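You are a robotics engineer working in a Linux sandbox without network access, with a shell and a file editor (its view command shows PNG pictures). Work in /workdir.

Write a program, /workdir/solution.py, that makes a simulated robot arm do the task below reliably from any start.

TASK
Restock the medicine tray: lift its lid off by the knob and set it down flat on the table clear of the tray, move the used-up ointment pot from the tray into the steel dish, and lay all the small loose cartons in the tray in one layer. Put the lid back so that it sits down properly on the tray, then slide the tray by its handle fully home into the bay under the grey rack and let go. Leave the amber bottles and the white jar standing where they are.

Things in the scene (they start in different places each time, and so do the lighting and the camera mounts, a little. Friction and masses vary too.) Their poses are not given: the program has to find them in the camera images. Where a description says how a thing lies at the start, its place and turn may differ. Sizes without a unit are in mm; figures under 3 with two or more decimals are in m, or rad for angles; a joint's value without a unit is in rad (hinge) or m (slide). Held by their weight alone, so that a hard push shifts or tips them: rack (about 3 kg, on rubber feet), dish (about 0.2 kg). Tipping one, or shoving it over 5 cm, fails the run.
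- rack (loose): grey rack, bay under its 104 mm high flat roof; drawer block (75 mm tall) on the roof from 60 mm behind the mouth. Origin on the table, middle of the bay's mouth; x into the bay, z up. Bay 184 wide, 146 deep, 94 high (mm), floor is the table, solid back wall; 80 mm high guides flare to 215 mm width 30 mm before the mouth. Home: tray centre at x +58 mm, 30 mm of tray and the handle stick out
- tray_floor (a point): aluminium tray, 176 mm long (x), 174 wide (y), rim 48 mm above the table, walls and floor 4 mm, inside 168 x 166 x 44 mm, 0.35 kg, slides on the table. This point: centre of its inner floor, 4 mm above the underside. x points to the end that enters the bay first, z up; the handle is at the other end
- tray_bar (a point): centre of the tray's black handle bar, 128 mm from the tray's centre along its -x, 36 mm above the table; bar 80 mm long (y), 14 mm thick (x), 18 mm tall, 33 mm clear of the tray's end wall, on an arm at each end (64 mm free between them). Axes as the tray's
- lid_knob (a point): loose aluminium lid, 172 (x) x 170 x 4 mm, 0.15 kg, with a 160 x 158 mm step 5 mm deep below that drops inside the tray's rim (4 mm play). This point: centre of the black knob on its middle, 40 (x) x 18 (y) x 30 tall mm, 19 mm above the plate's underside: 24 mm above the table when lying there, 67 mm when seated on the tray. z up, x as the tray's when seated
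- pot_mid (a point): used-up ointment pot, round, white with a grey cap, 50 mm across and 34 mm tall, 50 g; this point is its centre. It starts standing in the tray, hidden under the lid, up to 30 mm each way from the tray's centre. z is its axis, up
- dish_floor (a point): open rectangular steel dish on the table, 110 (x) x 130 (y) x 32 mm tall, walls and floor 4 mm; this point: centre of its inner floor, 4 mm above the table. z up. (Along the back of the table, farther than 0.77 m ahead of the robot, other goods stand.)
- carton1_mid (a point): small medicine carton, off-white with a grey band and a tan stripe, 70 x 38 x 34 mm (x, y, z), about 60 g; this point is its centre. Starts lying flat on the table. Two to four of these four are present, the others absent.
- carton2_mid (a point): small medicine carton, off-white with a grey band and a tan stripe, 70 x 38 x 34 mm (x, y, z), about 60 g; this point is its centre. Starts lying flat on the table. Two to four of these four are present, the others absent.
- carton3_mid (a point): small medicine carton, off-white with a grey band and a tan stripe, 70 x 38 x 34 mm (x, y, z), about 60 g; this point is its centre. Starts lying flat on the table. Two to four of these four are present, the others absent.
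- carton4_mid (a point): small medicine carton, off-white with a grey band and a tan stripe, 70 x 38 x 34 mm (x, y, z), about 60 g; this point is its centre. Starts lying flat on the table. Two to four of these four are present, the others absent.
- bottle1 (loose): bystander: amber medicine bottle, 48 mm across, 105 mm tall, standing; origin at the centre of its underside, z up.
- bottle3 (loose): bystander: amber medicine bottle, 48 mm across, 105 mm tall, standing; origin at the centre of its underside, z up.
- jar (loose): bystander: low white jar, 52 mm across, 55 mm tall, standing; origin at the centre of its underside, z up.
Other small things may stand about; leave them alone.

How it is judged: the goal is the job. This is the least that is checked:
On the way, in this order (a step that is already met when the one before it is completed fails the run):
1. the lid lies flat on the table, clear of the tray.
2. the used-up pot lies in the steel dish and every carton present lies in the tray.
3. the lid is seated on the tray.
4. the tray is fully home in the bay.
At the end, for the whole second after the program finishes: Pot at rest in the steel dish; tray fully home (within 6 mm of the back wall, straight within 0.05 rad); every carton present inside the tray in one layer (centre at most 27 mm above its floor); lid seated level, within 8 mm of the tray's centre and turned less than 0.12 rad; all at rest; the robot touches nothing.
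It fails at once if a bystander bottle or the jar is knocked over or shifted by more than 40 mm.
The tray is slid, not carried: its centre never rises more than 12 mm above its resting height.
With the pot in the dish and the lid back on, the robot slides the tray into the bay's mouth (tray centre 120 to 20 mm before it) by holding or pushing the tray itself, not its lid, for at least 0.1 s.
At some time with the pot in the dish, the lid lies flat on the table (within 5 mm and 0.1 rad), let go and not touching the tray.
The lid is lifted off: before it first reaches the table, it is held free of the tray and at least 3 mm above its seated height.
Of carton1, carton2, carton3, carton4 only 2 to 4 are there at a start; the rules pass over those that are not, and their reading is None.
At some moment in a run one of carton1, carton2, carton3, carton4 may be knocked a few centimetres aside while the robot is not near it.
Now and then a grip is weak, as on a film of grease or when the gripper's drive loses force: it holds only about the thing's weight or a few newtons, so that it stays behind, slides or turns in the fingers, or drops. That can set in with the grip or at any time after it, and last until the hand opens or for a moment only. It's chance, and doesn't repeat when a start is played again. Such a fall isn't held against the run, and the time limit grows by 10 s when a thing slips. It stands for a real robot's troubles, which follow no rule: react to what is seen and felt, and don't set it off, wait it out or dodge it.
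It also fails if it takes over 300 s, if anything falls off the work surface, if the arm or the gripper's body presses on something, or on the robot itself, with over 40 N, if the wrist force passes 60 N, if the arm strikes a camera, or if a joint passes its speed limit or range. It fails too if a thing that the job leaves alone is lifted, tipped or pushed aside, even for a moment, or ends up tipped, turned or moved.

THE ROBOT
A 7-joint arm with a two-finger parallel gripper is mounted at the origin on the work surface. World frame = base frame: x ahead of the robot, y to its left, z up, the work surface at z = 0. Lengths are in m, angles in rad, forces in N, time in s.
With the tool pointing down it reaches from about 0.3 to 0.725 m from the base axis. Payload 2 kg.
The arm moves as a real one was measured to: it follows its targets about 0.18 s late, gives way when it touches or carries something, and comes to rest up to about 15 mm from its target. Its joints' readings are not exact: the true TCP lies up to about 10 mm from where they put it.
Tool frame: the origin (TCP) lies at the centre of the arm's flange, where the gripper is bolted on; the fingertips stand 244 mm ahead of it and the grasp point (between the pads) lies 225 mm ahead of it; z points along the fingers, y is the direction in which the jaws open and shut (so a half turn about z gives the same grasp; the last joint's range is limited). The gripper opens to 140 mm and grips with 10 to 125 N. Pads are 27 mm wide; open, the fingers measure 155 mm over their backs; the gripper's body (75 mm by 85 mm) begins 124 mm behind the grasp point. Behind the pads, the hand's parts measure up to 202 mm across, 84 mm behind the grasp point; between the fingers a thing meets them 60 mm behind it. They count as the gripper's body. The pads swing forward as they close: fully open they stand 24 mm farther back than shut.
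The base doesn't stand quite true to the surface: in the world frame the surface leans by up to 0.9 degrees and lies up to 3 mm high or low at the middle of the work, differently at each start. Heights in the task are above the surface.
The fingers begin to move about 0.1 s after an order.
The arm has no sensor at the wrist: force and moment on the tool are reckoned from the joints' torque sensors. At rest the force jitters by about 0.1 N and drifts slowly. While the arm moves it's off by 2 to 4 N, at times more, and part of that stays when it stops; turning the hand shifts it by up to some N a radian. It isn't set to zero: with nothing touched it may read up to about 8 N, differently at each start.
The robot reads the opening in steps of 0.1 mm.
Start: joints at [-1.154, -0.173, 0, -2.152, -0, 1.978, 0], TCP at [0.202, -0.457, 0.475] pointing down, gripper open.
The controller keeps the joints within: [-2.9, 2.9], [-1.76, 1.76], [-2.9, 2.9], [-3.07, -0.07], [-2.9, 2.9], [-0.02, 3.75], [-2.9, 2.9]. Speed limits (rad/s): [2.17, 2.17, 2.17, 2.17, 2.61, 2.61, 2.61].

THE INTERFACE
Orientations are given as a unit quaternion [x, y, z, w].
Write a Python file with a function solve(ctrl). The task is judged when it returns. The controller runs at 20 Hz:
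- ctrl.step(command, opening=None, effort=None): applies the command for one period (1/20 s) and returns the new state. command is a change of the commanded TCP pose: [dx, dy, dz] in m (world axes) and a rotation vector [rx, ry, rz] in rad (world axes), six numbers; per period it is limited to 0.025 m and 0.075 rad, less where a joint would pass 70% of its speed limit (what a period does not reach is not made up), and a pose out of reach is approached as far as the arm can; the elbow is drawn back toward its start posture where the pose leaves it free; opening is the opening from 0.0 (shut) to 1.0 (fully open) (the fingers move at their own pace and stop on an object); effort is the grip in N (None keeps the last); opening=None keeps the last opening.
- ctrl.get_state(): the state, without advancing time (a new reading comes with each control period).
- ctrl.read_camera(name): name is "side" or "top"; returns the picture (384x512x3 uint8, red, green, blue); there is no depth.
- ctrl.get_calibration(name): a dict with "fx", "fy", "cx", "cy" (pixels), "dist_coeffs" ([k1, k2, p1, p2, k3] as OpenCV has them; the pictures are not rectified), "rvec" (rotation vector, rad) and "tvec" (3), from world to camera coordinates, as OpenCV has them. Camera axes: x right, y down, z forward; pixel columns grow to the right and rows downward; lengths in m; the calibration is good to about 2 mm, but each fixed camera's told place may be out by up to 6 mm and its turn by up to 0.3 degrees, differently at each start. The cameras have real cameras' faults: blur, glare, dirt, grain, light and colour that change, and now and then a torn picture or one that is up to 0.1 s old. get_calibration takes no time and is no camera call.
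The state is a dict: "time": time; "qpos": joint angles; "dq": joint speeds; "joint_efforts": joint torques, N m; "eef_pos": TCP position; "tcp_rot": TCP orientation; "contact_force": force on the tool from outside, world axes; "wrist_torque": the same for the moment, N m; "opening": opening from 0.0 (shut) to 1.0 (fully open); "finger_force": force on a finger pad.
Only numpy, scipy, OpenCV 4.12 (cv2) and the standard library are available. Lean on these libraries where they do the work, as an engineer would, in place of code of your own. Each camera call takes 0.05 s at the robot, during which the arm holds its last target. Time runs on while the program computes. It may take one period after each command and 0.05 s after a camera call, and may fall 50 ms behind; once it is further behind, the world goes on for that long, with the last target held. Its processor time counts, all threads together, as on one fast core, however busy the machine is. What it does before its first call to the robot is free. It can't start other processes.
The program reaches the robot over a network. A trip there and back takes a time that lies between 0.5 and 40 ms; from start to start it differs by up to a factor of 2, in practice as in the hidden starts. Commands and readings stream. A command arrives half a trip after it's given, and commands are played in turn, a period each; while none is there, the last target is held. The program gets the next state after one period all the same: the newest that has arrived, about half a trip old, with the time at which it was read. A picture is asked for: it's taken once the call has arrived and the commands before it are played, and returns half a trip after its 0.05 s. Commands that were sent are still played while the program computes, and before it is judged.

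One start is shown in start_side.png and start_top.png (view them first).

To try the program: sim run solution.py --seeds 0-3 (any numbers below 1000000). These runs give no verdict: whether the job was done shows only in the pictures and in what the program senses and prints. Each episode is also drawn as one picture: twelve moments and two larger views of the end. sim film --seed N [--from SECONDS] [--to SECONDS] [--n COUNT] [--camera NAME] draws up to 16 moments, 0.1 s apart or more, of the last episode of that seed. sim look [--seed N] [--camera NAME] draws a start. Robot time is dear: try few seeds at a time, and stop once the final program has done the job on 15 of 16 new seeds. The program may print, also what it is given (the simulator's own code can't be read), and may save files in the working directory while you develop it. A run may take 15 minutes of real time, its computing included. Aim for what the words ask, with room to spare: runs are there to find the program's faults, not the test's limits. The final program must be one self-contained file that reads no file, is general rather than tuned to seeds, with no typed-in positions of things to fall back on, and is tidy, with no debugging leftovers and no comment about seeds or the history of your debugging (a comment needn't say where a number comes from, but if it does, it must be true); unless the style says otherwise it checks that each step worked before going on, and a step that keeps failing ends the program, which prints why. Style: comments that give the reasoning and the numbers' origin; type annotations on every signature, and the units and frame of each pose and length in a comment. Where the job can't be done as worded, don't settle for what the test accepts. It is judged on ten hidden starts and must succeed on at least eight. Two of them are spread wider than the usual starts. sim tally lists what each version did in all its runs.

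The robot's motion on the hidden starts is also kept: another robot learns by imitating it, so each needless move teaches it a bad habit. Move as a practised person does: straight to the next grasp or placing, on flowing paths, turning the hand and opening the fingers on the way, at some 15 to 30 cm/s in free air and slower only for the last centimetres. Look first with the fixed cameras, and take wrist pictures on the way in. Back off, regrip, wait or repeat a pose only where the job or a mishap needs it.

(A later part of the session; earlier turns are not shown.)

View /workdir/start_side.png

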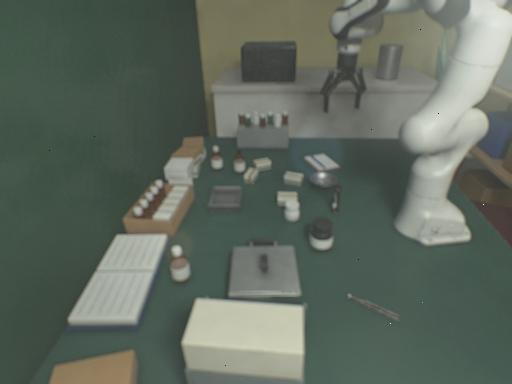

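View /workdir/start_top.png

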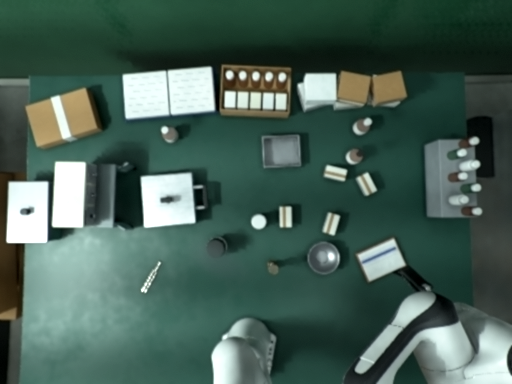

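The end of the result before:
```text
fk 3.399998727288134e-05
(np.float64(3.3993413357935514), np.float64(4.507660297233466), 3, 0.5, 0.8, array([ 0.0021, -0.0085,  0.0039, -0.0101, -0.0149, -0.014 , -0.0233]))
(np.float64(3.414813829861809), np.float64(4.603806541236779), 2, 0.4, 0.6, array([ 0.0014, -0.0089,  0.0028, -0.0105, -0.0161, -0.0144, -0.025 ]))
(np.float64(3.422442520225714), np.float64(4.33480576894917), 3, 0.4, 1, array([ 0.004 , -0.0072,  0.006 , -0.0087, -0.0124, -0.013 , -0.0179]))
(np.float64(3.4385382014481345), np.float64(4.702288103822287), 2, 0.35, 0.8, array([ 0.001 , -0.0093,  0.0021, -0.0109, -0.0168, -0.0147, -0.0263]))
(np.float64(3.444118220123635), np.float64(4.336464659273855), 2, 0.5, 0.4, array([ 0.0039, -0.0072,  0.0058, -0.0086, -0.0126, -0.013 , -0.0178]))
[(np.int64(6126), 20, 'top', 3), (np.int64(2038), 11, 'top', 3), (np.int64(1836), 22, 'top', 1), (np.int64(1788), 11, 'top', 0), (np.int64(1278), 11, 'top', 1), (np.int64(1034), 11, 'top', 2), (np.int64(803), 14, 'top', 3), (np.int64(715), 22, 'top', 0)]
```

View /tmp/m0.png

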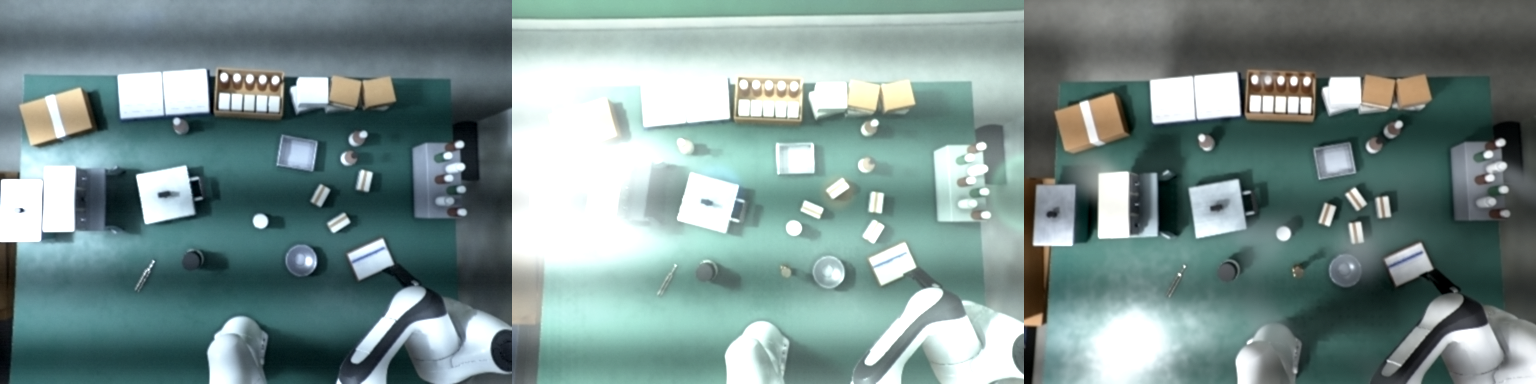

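```bash
cd /workdir; cat > dev/p1.py <<'E'
"""Restock the medicine tray and slide it home.

Units: m, rad, s and N, unless a comment says px (pixels). Frame: the world frame, unless a
comment names another. A flat pose is [x, y, yaw] on the table. A hand pose is
[x, y, z, yaw, pitch]: the point between the shut fingertips, the heading of the tool's x axis
and the lean about the jaws' axis (0 is straight down).

Things are found by their edges and kept where the top camera sees them. The arm's readings
disagree with that by a centimetre or so; HandEye learns the difference from the things as they
are handled, and heights are found by touch.
"""
from __future__ import annotations

from collections import deque
from itertools import product
from typing import Any, Callable, NamedTuple, Sequence

import cv2
import numpy as np
from scipy import ndimage
from scipy.spatial.transform import Rotation

Array = np.ndarray
Vector = Sequence[float] | Array

cv2.setNumThreads(1)  # All threads' time counts, so more threads only add overhead.

# Sizes (x, y, z) in each thing's own frame, from the task.
TRAY = (0.176, 0.174, 0.048)
TRAY_INSIDE = (0.168, 0.166)
LID = (0.172, 0.170)
KNOB = (0.040, 0.018, 0.030)
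CARTON = (0.070, 0.038, 0.034)
POT = (0.050, 0.050, 0.034)
DISH = (0.110, 0.130, 0.032)
FLOOR = 0.004  # inner floor of the tray and of the dish, above the table
LID_TOP_SEATED, LID_TOP_LYING = 0.052, 0.009  # top of the lid's plate, above the table
BAR_X, BAR_Z, BAR_THICK = -0.128, 0.036, 0.014  # handle bar: tray frame, above the table
HOME_X = 0.058  # tray centre when home, rack frame
# Top of the rack's drawer block, rack frame: front and height are from the task, depth and
# width were measured in the pictures.
BLOCK_FRONT, BLOCK = 0.060, (0.092, 0.200, 0.179)
ROOF_Z = 0.104
REACH = (0.30, 0.725)  # from the base axis, tool down
BACK_ROW = 0.77  # beyond this x stand goods that are not part of the job


class Failure(Exception):
    """A step that could not be done; the message says why."""


# ---------------------------------------------------------------- plane geometry

def heading(yaw: float) -> Array:
    """Unit vector (x, y) at the angle yaw."""
    return np.array([np.cos(yaw), np.sin(yaw)])


def turned(yaw: float) -> Array:
    """2 x 2 rotation by yaw."""
    return np.column_stack([heading(yaw), heading(yaw + np.pi / 2)])


def to_world(pose: Vector, points: Vector) -> Array:
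    """Points (..., 2 or 3) from the frame of a flat pose to the world; z is kept."""
    out = np.array(points, float)
    out[..., :2] = out[..., :2] @ turned(pose[2]).T + pose[:2]
    return out


def to_local(pose: Vector, points: Vector) -> Array:
    """World points (..., 2) in the frame of a flat pose."""
    return (np.asarray(points)[..., :2] - pose[:2]) @ turned(pose[2])


def wrapped(angle: float, period: float) -> float:
    """The angle nearest to zero that differs from angle by whole periods."""
    return (angle + period / 2) % period - period / 2


def apart(a: Vector, b: Vector) -> float:
    """Distance in the table's plane between two points or poses."""
    return float(np.hypot(a[0] - b[0], a[1] - b[1]))


def ease(share: float | Array) -> Array:
    """Smooth step from 0 to 1."""
    share = np.clip(share, 0.0, 1.0)
    return share * share * (3 - 2 * share)


def box_distance(pose: Vector, size: Vector, points: Array) -> Array:
    """Distance of world points (..., 2) from a rectangle at a flat pose; negative inside."""
    over = np.abs(to_local(pose, points)) - np.array(size[:2]) / 2
    x, y = over[..., 0], over[..., 1]
    return np.hypot(np.maximum(x, 0), np.maximum(y, 0)) + np.minimum(np.maximum(x, y), 0)


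def patch(size: Vector, count: int) -> Array:
    """count x count points (x, y) that cover a rectangle about the origin."""
    return np.array(list(product(np.linspace(-0.5, 0.5, count), repeat=2))) * size[:2]


def edge(start: Vector, end: Vector, outward: Vector) -> Array:
    """Samples (n, 6) of a straight edge: point, and direction from bright to dark (own frame).

    They stay 5 mm off the ends, where the blur rounds the corners."""
    start, end = np.array(start), np.array(end)
    length = np.linalg.norm(end - start)
    share = np.linspace(0.005 / length, 1 - 0.005 / length, max(6, int(length / 0.007)))
    return np.column_stack([start + np.outer(share, end - start), np.tile(outward, (len(share), 1))])


def outline(size: Vector, z: float, centre_x: float = 0.0) -> Array:
    """Edge samples of a bright level rectangle at height z (own frame)."""
    front, back, side = centre_x - size[0] / 2, centre_x + size[0] / 2, size[1] / 2
    return np.vstack([edge((front, -side, z), (front, side, z), (-1, 0, 0)),
                      edge((back, -side, z), (back, side, z), (1, 0, 0)),
                      edge((front, -side, z), (back, -side, z), (0, -1, 0)),
                      edge((front, side, z), (back, side, z), (0, 1, 0))])


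class Grid:
    """Square cells on the table between the corners low and high (x, y); rows run along x."""

    def __init__(self, low: Vector, high: Vector, cell: float) -> None:
        self.low, self.cell = np.array(low[:2], float), cell
        axes = [np.arange(low[k], high[k], cell) for k in range(2)]
        self.xy = np.stack(np.meshgrid(*axes, indexing="ij"), -1)
        self.shape = self.xy.shape[:2]

    @staticmethod
    def about(centre: Vector, half: float, cell: float) -> Grid:
        """A square grid that reaches half to each side of centre."""
        return Grid(np.array(centre[:2]) - half, np.array(centre[:2]) + half, cell)

    def read(self, values: Array, points: Array) -> Array:
        """values, one per cell, interpolated at world points (..., 2)."""
        cells = np.moveaxis((points[..., :2] - self.low) / self.cell, -1, 0)
        return ndimage.map_coordinates(values, cells, order=1, mode="nearest")


# The table ahead of the robot, as far as a thing in its hand can reach; a cell is about a pixel.
TABLE = Grid((0.0, -0.72), (0.85, 0.72), 0.004)


# ---------------------------------------------------------------- pictures

class Camera:
    """A fixed camera's calibration."""

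    def __init__(self, calibration: dict[str, Any]) -> None:
        self.rotation = cv2.Rodrigues(np.array(calibration["rvec"], float))[0]
        self.place = -self.rotation.T @ np.array(calibration["tvec"], float)
        self.focal = np.array([calibration["fx"], calibration["fy"]])  # px
        self.centre = np.array([calibration["cx"], calibration["cy"]])  # px
        self.distortion = np.array(calibration["dist_coeffs"], float)

    def matrix(self) -> Array:
        """The intrinsic matrix, px."""
        return np.vstack([np.column_stack([np.diag(self.focal), self.centre]), (0, 0, 1)])

    def project(self, points: Array) -> Array:
        """Pixels (n, 2) of world points (n, 3)."""
        seen = (np.asarray(points, float) - self.place) @ self.rotation.T
        return cv2.projectPoints(seen, np.zeros(3), np.zeros(3), self.matrix(), self.distortion)[0][:, 0]

    def flatten(self, image: Array, grid: Grid, z: float) -> Array:
        """A picture resampled on a grid at height z."""
        origin = np.append(grid.low, z) - self.place
        cell_to_ray = self.rotation @ np.column_stack([(0, grid.cell, 0), (grid.cell, 0, 0), origin])
        maps = cv2.initUndistortRectifyMap(self.matrix(), self.distortion, np.linalg.inv(cell_to_ray),
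                                           np.eye(3), grid.shape[::-1], cv2.CV_32FC1)
        return cv2.remap(image, *maps, cv2.INTER_LINEAR, borderMode=cv2.BORDER_REPLICATE)


class Fit(NamedTuple):
    """A model laid over a picture."""
    pose: Array  # flat pose
    support: float  # share of the visible edge samples that lie on an edge in the picture
    visible: float  # share of the edge samples that the arm does not hide
    growth: float  # px by which the outline in the picture lies outside the model's


class View:
    """A picture, its camera, and the pixels that the arm may cover."""

    def __init__(self, camera: Camera, frames: list[Array], arm_balls: Array) -> None:
        """arm_balls (n, 4): centres and radii of spheres that enclose the arm."""
        self.camera = camera
        self.rgb = sum(frame.astype(np.float32) for frame in frames) / len(frames)
        # The table is green, so grey and white things stand out best in the red channel.
        self.red = cv2.GaussianBlur(self.rgb[..., 0], (0, 0), 0.6)
        self.hidden = np.zeros(self.red.shape, np.uint8)
        self.hidden[[0, -1]] = self.hidden[:, [0, -1]] = 1  # so is all outside the picture
        depths = (arm_balls[:, :3] - camera.place) @ camera.rotation[2]
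        radii = camera.focal[0] * arm_balls[:, 3] / depths
        for (u, v), radius in zip(camera.project(arm_balls[:, :3]), radii):
            cv2.circle(self.hidden, (round(u), round(v)), round(radius), 1, -1)

    def sample(self, image: Array, points: Array) -> Array:
        """One-channel image at the pixels of world points (n, 3)."""
        pixels = self.camera.project(points)
        return ndimage.map_coordinates(image, pixels.T[::-1], float, order=1, mode="nearest")

    def sees(self, pose: Vector, model: Array) -> float:
        """Share of a model's edge samples that the arm does not hide."""
        return 1 - float(self.sample(self.hidden, to_world(pose, model[:, :3])).mean())

    def rectangles(self, size: Vector, z: float, grid: Grid, count: int,
                   yaws: Array | None = None) -> list[Array]:
        """Rough flat poses of the most likely bright rectangles at height z, best first."""
        flat = np.sqrt(self.camera.flatten(self.red, grid, z))  # evens out bright and dim edges
        flat = cv2.GaussianBlur(flat, (0, 0), 0.7)
        shown = self.camera.flatten(self.hidden, grid, z) == 0
        slope_x, slope_y = (slope * shown for slope in np.gradient(flat))
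        cells = np.array(size[:2]) / grid.cell
        if yaws is None:  # one step moves the ends of the long sides by about a cell
            yaws = np.linspace(0, np.pi, int(1.3 * cells.max()), endpoint=False)
        rim, (rows, columns) = int(cells.max()), grid.shape
        best, best_yaw = np.zeros(grid.shape, np.float32), np.zeros(grid.shape)
        for yaw in yaws:
            score = np.ones(grid.shape, np.float32)
            for axis in range(2):
                out, along = turned(yaw + axis * np.pi / 2).T
                slope = np.clip(cv2.addWeighted(slope_x, out[0], slope_y, out[1], 0), -1.2, 1.2)
                slope = cv2.copyMakeBorder(slope, rim, rim, rim, rim, cv2.BORDER_CONSTANT)
                stations = np.outer(np.linspace(-0.38, 0.38, 5), along * cells[1 - axis])
                for sign in (-1, 1):
                    shifts = np.round(stations + sign * out * cells[axis] / 2).astype(int) + rim
                    side = sum(slope[i:i + rows, j:j + columns] for i, j in shifts)
                    score *= np.maximum(-sign * side, 0.1)  # a product: all four sides must show
            best_yaw[score > best] = yaw
            best = np.maximum(best, score)
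        window = np.ones((int(cells.min()) | 1,) * 2, np.uint8)
        peaks = np.argwhere((best == cv2.dilate(best, window)) & (best > 0.01))
        peaks = peaks[np.argsort(-best[tuple(peaks.T)])[:count]]
        return [np.append(grid.xy[i, j], best_yaw[i, j]) for i, j in peaks]

    def edge_offsets(self, pose: Vector, model: Array, span: float) -> tuple[Array, Array, Array]:
        """For each edge sample: its outward normal in the picture, the offset (px, within span)
        along it of the steepest fall in brightness, and a weight that is 0 if there is none."""
        pixels = self.camera.project(to_world(pose, model[:, :3]))
        along = np.cross(model[:, 3:], (0, 0, 1))
        tangent = self.camera.project(to_world(pose, model[:, :3] + 1e-3 * along)) - pixels
        outward = self.camera.project(to_world(pose, model[:, :3] + 1e-3 * model[:, 3:])) - pixels
        normal = tangent[:, ::-1] * (1, -1) / np.linalg.norm(tangent, axis=1, keepdims=True)
        normal *= np.sign(np.sum(normal * outward, 1, keepdims=True))
        steps = np.arange(-span - 1, span + 1.1, 0.5)
        line = (pixels[:, None] + normal[:, None] * steps[:, None]).astype(np.float32)
        profile = cv2.remap(self.red, line, None, cv2.INTER_CUBIC, borderMode=cv2.BORDER_REPLICATE)
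        fall = profile[:, :-2] - profile[:, 2:]  # grey levels per px
        peak = fall[:, 1:-1].argmax(1) + 1
        before, top, after = (fall[np.arange(len(peak)), peak + k] for k in (-1, 0, 1))
        offset = steps[peak + 1] + 0.25 * (after - before) / np.maximum(2 * top - before - after, 1e-3)
        hidden = cv2.remap(self.hidden, line, None, cv2.INTER_NEAREST, borderValue=1).any(1)
        # Grain makes falls of 1 to 2 levels per px; a clear edge has 10 or more.
        weight = np.clip((top - 1.5) / 6, 0, 1) * (top >= np.maximum(before, after)) * ~hidden
        return normal, np.clip(offset, -span, span), weight

    def fit(self, guess: Vector, model: Array, spans: Vector = (4, 2.5, 2)) -> Fit:
        """Refine a flat pose by robust least squares on the edges found within spans (px).

        Glare makes bright things look larger, so an even growth is fitted with the pose."""
        pose, growth = np.array(guess, float), 0.0
        unit = np.array([0.003, 0.003, 0.003 / np.abs(model[:, :2]).max()])  # each about a pixel
        for span in spans:
            normal, offset, weight = self.edge_offsets(pose, model, span)
            pixels = self.camera.project(to_world(pose, model[:, :3]))
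            moves = [self.camera.project(to_world(pose + d, model[:, :3])) - pixels for d in np.diag(unit)]
            jacobian = np.column_stack([np.sum(m * normal, 1) for m in moves] + [np.ones(len(model))])
            miss = np.zeros(len(model))
            for _ in range(6):
                weighted = jacobian.T * weight / (1 + (miss / 0.5) ** 2)
                change = np.linalg.solve(weighted @ jacobian + np.diag([0.05, 0.05, 0.05, 1]),
                                         weighted @ offset)
                miss = offset - jacobian @ change
            pose, growth = pose + change[:3] * unit, change[3]
        visible = self.sees(pose, model)
        support = np.mean(np.minimum(3 * weight, 1) * (np.abs(miss) < 0.8)) / max(visible, 0.2)
        return Fit(pose, float(support), visible, float(growth))

    def not_table(self) -> tuple[Array, Array]:
        """Masks of the pixels that are not bare table, and of those that glare has burnt out.

        The table's green shows in its red/green ratio, in shade as well. Sheen fades the green,
        so each pixel is compared with the table round it."""
        rgb = cv2.GaussianBlur(self.rgb, (0, 0), 0.8)
        green = np.log((rgb[..., 1] + 12) / (rgb[..., 0] + 12))
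        light = np.log(rgb[..., 0] + 12)
        usual = float(np.median(self.camera.flatten(green, TABLE, 0.0)[::3, ::3]))
        bare = green > 0.5 * usual
        # Sheen has no outline, so the table is grown from its green parts through smooth ones.
        smooth = cv2.morphologyEx(cv2.GaussianBlur(light, (0, 0), 0.8), cv2.MORPH_GRADIENT, None) < 0.09
        smooth &= cv2.morphologyEx(green, cv2.MORPH_GRADIENT, None) < 0.12 * usual
        smooth = cv2.erode(smooth.astype(np.uint8), None) > 0
        seeds = cv2.erode(bare.astype(np.uint8), None, iterations=2) > 0
        labels = cv2.connectedComponents(smooth.astype(np.uint8), connectivity=4)[1]
        joined = np.bincount(labels[seeds & smooth], minlength=labels.max() + 1) > 20
        sheen = cv2.dilate(joined[labels].astype(np.uint8), None) > 0
        things = ~(bare | sheen)
        burnt = sheen & (rgb[..., 0] > 235)
        return things.astype(np.uint8), burnt.astype(np.uint8)


# ---------------------------------------------------------------- finding the things

LID_SEATED_EDGES = outline(LID, LID_TOP_SEATED)
LID_LYING_EDGES = outline(LID, LID_TOP_LYING)
TRAY_EDGES = outline(TRAY, TRAY[2])
DISH_EDGES = outline(DISH, DISH[2])
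CARTON_EDGES = outline(CARTON, CARTON[2])
BLOCK_X = BLOCK_FRONT + BLOCK[0] / 2  # the block's middle, rack frame
RACK_EDGES = outline(BLOCK, BLOCK[2], BLOCK_X)
COARSE = Grid((0.15, -REACH[1]), (REACH[1] + 0.12, REACH[1]), 0.008)  # enough for the large things


def quality(fit: Fit) -> float:
    """How well a fit explains the picture, 0 to 1; glare accounts for up to 1 px of growth."""
    return fit.support - 0.4 * max(abs(fit.growth - 0.3) - 0.8, 0.0)


def knob_contrast(view: View, pose: Vector, z: float) -> float:
    """How much darker than the plate (0 to 1) the middle of a lid with its top at z looks."""
    plate = patch((0.12, 0.12), 4)
    knob = patch((0.02, 0.004), 3)
    plate_level = view.sample(view.red, to_world(pose, np.insert(plate, 2, z, 1)))
    knob_level = view.sample(view.red, to_world(pose, np.insert(knob, 2, z + 0.02, 1)))
    return float(1 - knob_level.mean() / np.median(plate_level))


def find_lid(top: View, grid: Grid, z: float) -> Fit | None:
    """The bright square with a dark knob whose top is at height z."""
    yaws = np.linspace(0, np.pi / 2, 14, endpoint=False)
    fits = [top.fit(pose, outline(LID, z)) for pose in top.rectangles(LID, z, grid, 3, yaws)]
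    fits = [f for f in fits if quality(f) > 0.55 and knob_contrast(top, f.pose, z) > 0.05]
    return max(fits, key=quality, default=None)


def align_side_camera(side: View, lid: Array) -> None:
    """Shift the side camera's calibration so that it sees the seated lid where the top one does."""
    for span in (6, 3, 2):
        normal, offset, weight = side.edge_offsets(lid, LID_SEATED_EDGES, span)
        miss = np.zeros(len(offset))
        for _ in range(6):
            weighted = normal.T * weight / (1 + (miss / 0.5) ** 2)
            shift = np.linalg.solve(weighted @ normal + 0.05 * np.eye(2), weighted @ offset)
            miss = offset - normal @ shift
        side.camera.centre += shift


def find_rack(top: View, side: View, tray: Array) -> Array:
    """The rack's flat pose, from the top of its drawer block; its mouth faces the tray.

    Glare can wipe the block out of either picture, so both cameras propose and both vote."""
    best_vote, best = 0.0, []
    for view in (top, side):
        for middle in view.rectangles(BLOCK, BLOCK[2], COARSE, 3):
            away = np.arctan2(middle[1] - tray[1], middle[0] - tray[0])
            yaw = away + wrapped(middle[2] - away, np.pi)
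            if abs(yaw - away) > 0.7 or middle[0] > BACK_ROW or apart(middle, tray) < TRAY[0]:
                continue
            first = view.fit(np.append(middle[:2] - BLOCK_X * heading(yaw), yaw), RACK_EDGES)
            other = (side if view is top else top).fit(first.pose, RACK_EDGES)
            fits = [first, other] if view is top else [other, first]
            if sum(map(quality, fits)) > best_vote:
                best_vote, best = sum(map(quality, fits)), fits
    if best_vote < 0.7:
        raise Failure("the rack was not found")
    # The top camera is trusted more, as the table's lean hardly affects it.
    weights = np.array([3, 1]) * np.maximum([quality(f) for f in best], 0.01) ** 8
    return np.average([f.pose for f in best], 0, weights)


def find_dish(top: View, taken: list[tuple[Array, Vector]]) -> Array:
    """The dish's flat pose; taken lists the rectangles (flat pose, size) of other things."""
    poses = [pose for pose in top.rectangles(DISH, DISH[2], COARSE, 14)
             if pose[0] < BACK_ROW and np.hypot(*pose[:2]) < REACH[1] + DISH[0] / 2
             and all(box_distance(*thing, pose[:2]) > 0.03 for thing in taken)]
    best_vote, best = 0.65, None
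    for fit in (top.fit(pose, DISH_EDGES) for pose in poses[:6]):
        # Unlike a flat thing of its size, the dish's rim is brighter than the walls inside it.
        rim, wall = (top.sample(top.red, to_world(fit.pose, outline(np.subtract(DISH, inset), DISH[2])[:, :3]))
                     for inset in (0.004, 0.018))
        vote = quality(fit) + np.clip(np.log(rim.mean() / wall.mean()) + 0.1, -0.3, 0.2)
        if vote > best_vote and fit.visible > 0.8:
            best_vote, best = vote, fit.pose
    if best is None:
        raise Failure("the dish was not found")
    return best


def stripe_contrast(top: View, pose: Vector, z: float) -> float:
    """Share of blue that the tan stripe takes from the middle of a carton's top at height z."""
    blue = top.rgb[..., 2]
    left, middle, right = (top.sample(blue, to_world(pose, [(x, y, z) for x in np.linspace(-0.024, 0.024, 9)])).mean()
                           for y in (-0.011, 0.0, 0.011))
    return float(1 - middle / min(left, right))


def find_cartons(top: View, grid: Grid) -> list[Array]:
    """Flat poses of the cartons that lie on the table, stripe up, within a grid."""
    poses = [p for p in top.rectangles(CARTON, CARTON[2], grid, 10) if p[0] < BACK_ROW]
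    found = []
    for fit in (top.fit(pose, CARTON_EDGES, (2.5, 2)) for pose in poses):
        if (quality(fit) > 0.6 and fit.visible > 0.8 and stripe_contrast(top, fit.pose, CARTON[2]) > 0.02
                and all(apart(fit.pose, other) > 0.03 for other in found)):
            found.append(fit.pose)
    return found
E
cat > dev/t1.py <<'E'
import pickle,time,sys
from p1 import *
def draw(im,v,pose,model,col,k=2):
    for p in v.camera.project(to_world(pose,model[:,:3])): cv2.circle(im,tuple(np.round((p+.5)*k-.5).astype(int)),1,col,-1)
ims=[];ms=[]
for s in range(30):
    d=pickle.load(open(f'data/s{s}.pkl','rb')); t0=time.process_time()
    balls=np.array([[.2,-.457,.5,.08]])
    top,side=(View(Camera(d['cal'][n]),d[n],balls) for n in('top','side'))
    im=cv2.resize(top.rgb[...,::-1].astype('u1'),None,fx=2,fy=2)
    try:
        lid=find_lid(top,COARSE,.052); c0=side.camera.centre.copy(); align_side_camera(side,lid.pose)
        draw(im,top,lid.pose,LID_SEATED_EDGES,(0,0,255))
        rack=find_rack(top,side,lid.pose); draw(im,top,rack,RACK_EDGES,(255,0,0))
        dish=find_dish(top,[(lid.pose,TRAY),(rack,(.3,.2))]); draw(im,top,dish,DISH_EDGES,(0,255,255))
        cs=find_cartons(top,TABLE)
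        t=time.process_time()-t0
        for c in cs: draw(im,top,c,CARTON_EDGES,(255,0,255))
        a,b=top.fit(rack,RACK_EDGES),side.fit(rack,RACK_EDGES); f=top.fit(dish,DISH_EDGES)
        print(s,'t%.2f lid %.2f %.2f'%(t,lid.support,lid.growth),np.round(side.camera.centre-c0,1),'rack %.2f %.2f| %.2f %.2f'%(a.support,a.growth,b.support,b.growth),np.round((a.pose-b.pose)*1e3),'dish %.2f %.2f'%(f.support,f.growth),len(cs),' '.join('%.2f/%.2f'%(quality(top.fit(c,CARTON_EDGES,(2,))),stripe_contrast(top,c,.034)) for c in cs), np.round(to_local(rack,lid.pose),3), round(wrapped(lid.pose[2]-rack[2],np.pi/2),2))
    except Failure as e: print(s,e)
    ims.append(cv2.resize(im[200:600,60:830],(512,266),interpolation=cv2.INTER_AREA))
    row=[]
    for v in (top,side):
        m,b=v.not_table(); o=v.rgb[...,::-1].copy(); o[m>0]=o[m>0]*.5+(0,0,127); o[b>0]=(255,200,0)
        row.append(v.camera.flatten(o,TABLE,0)[::-1,::-1])
    ms.append(np.hstack(row))
cv2.imwrite('/tmp/m0.png',np.vstack([np.hstack(ims[i:i+4]) for i in range(0,28,4)]))
for k in range(2): cv2.imwrite(f'/tmp/m{k+1}.png',np.vstack([np.hstack(ms[i:i+2]) for i in range(16*k,min(30,16*k+16),2)]))
E
python3 dev/t1.py
```

View /tmp/m0.png

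View /tmp/m1.png

```text
0 t0.19 lid 0.98 0.78 [ 2.7 -1.4] rack 1.00 0.76| 0.67 0.86 [  1.   6. -12.] dish 1.00 0.40 2 1.00/0.14 1.00/0.30 [-0.173  0.016] 0.08
1 t0.23 lid 0.99 0.51 [-1.3 -1.5] rack 1.00 0.69| 0.78 1.10 [ -4.   2. -27.] dish 1.00 0.38 1 1.00/0.07 [-0.195 -0.003] -0.04
2 t0.21 lid 1.00 0.69 [0.3 0.6] rack 1.00 0.87| 0.65 1.04 [-2.  5. -1.] dish 1.00 0.48 3 1.00/0.33 0.97/0.33 1.00/0.17 [-0.184  0.01 ] -0.18
3 t0.18 lid 0.99 0.54 [0.3 0.7] rack 0.79 0.69| 0.66 1.04 [ 1. -3. 14.] dish 1.00 0.47 1 1.00/0.32 [-0.208 -0.004] -0.14
4 the rack was not found
5 t0.15 lid 1.00 0.70 [ 0.6 -0.8] rack 1.00 1.12| 0.62 1.53 [-1.  6. -9.] dish 0.98 0.43 0  [-0.21  -0.002] -0.19
6 t0.18 lid 1.00 0.75 [-1.2 -1.2] rack 1.00 0.85| 1.00 1.17 [-3. -2. -7.] dish 1.00 0.55 3 1.00/0.36 1.00/0.27 1.00/0.09 [-0.164  0.005] -0.06
7 t0.22 lid 0.83 0.68 [-1.9 -1.3] rack 1.00 0.99| 0.54 1.81 [-1.  3.  7.] dish 1.00 0.49 2 1.00/0.20 1.00/0.05 [-0.198  0.015] 0.12
8 t0.22 lid 1.00 0.59 [ 1.4 -2.1] rack 0.99 0.42| 0.66 0.51 [ -0.   0. -12.] dish 1.00 0.45 4 1.00/0.12 1.00/0.30 1.00/0.02 1.00/0.21 [-0.17  -0.005] -0.06
9 t0.20 lid 0.99 0.97 [1.4 2.2] rack 0.68 1.55| 0.66 0.04 [  4.  -5. -20.] dish 0.98 0.51 2 0.97/0.04 0.96/0.11 [-0.179  0.019] 0.14
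10 t0.17 lid 0.93 0.67 [0.1 0.2] rack 1.00 1.05| 0.95 1.38 [ -1.  -2. -22.] dish 1.00 0.36 3 1.00/0.30 1.00/0.18 0.94/0.05 [-0.187 -0.013] 0.13
11 the rack was not found
12 t0.23 lid 0.98 0.67 [ 0.2 -0.5] rack 1.00 0.70| 0.96 1.10 [ 1. -5. -3.] dish 1.00 0.53 1 1.00/0.23 [-0.195 -0.01 ] -0.16
13 t0.19 lid 0.99 0.64 [ 2.6 -1.7] rack 1.00 0.47| 0.95 1.10 [ -0.   4. -14.] dish 0.98 0.52 2 1.00/0.02 1.00/0.09 [-0.208  0.022] -0.21
14 t0.19 lid 1.00 0.45 [-2.2 -1.7] rack 1.00 0.68| 0.83 1.61 [-1. -5.  2.] dish 0.98 0.55 1 1.00/0.18 [-0.18   0.003] 0.08
15 t0.17 lid 1.00 0.64 [1.4 0.2] rack 1.00 0.81| 0.93 1.14 [-2.  4. -8.] dish 1.00 0.40 1 1.00/0.21 [-0.184 -0.013] -0.06
16 t0.20 lid 1.00 0.64 [-2.4 -2.4] rack 1.00 0.69| 0.66 0.58 [ -2.  -3. -12.] dish 1.00 0.48 1 1.00/0.25 [-0.182 -0.019] 0.14
17 t0.19 lid 0.92 0.78 [-2.1 -4.1] rack 1.00 1.09| 0.97 1.58 [-1.  8. -2.] dish 1.00 0.38 2 1.00/0.28 1.00/0.27 [-0.202 -0.006] 0.04
18 the rack was not found
19 t0.20 lid 1.00 0.86 [-0.9 -3. ] rack 0.83 0.81| 0.96 1.40 [-1.  3. 15.] dish 1.00 0.39 2 1.00/0.12 1.00/0.29 [-0.195  0.012] 0.0
20 t0.18 lid 0.95 0.62 [-2.8 -0.3] rack 1.00 0.39| 0.66 0.14 [ 1. -7. 10.] dish 1.00 0.61 3 1.00/0.16 1.00/0.12 0.91/0.28 [-0.191 -0.017] 0.18
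21 t0.15 lid 0.99 0.83 [3.1 0.6] rack 0.85 1.03| 0.74 1.03 [ -2.   2. -30.] dish 0.98 0.47 1 1.00/0.13 [-0.181  0.019] -0.16
22 t0.19 lid 1.00 0.52 [-0.6 -0.5] rack 1.00 0.69| 0.80 1.49 [ -1.  -6. -20.] dish 1.00 0.52 5 1.00/0.06 1.00/0.22 1.00/0.26 1.00/0.20 0.59/0.11 [-0.19   0.017] 0.14
23 t0.22 lid 1.00 0.81 [ 0.7 -0.3] rack 1.00 0.67| 0.76 1.45 [ -0.  -6. -10.] dish 1.00 0.47 4 1.00/0.16 1.00/0.14 1.00/0.07 1.00/0.03 [-0.179  0.014] -0.12
24 t0.23 lid 1.00 0.92 [-2.6 -4. ] rack 1.00 0.86| 1.00 1.21 [-1. 11.  5.] dish 1.00 0.47 2 0.97/0.34 1.00/0.25 [-0.183  0.003] -0.17
25 t0.22 lid 1.00 0.35 [-1.4 -0.7] rack 1.00 0.43| 0.66 0.74 [ -2.  -7. -13.] dish 0.98 0.40 2 1.00/0.08 1.00/0.10 [-0.211 -0.012] 0.12
26 the rack was not found
27 t0.20 lid 1.00 0.70 [3.5 0.2] rack 1.00 0.96| 0.89 1.73 [ 1.  1. 13.] dish 1.00 0.55 2 1.00/0.25 1.00/0.18 [-0.167  0.011] -0.13
28 t0.18 lid 0.98 0.63 [-0.7 -2.3] rack 1.00 0.49| 0.87 1.16 [-2.  1.  9.] dish 1.00 0.48 3 1.00/0.21 1.00/0.21 0.97/0.07 [-0.211 -0.006] 0.18
29 t0.15 lid 1.00 0.50 [0.6 1.2] rack 1.00 0.53| 0.65 -0.46 [ -1. -10.   1.] dish 0.98 0.46 1 1.00/0.28 [-0.203 -0.019] -0.05
[ WARN:0@9.957] global loadsave.cpp:1063 imwrite_ Unsupported depth image for selected encoder is fallbacked to CV_8U.
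```

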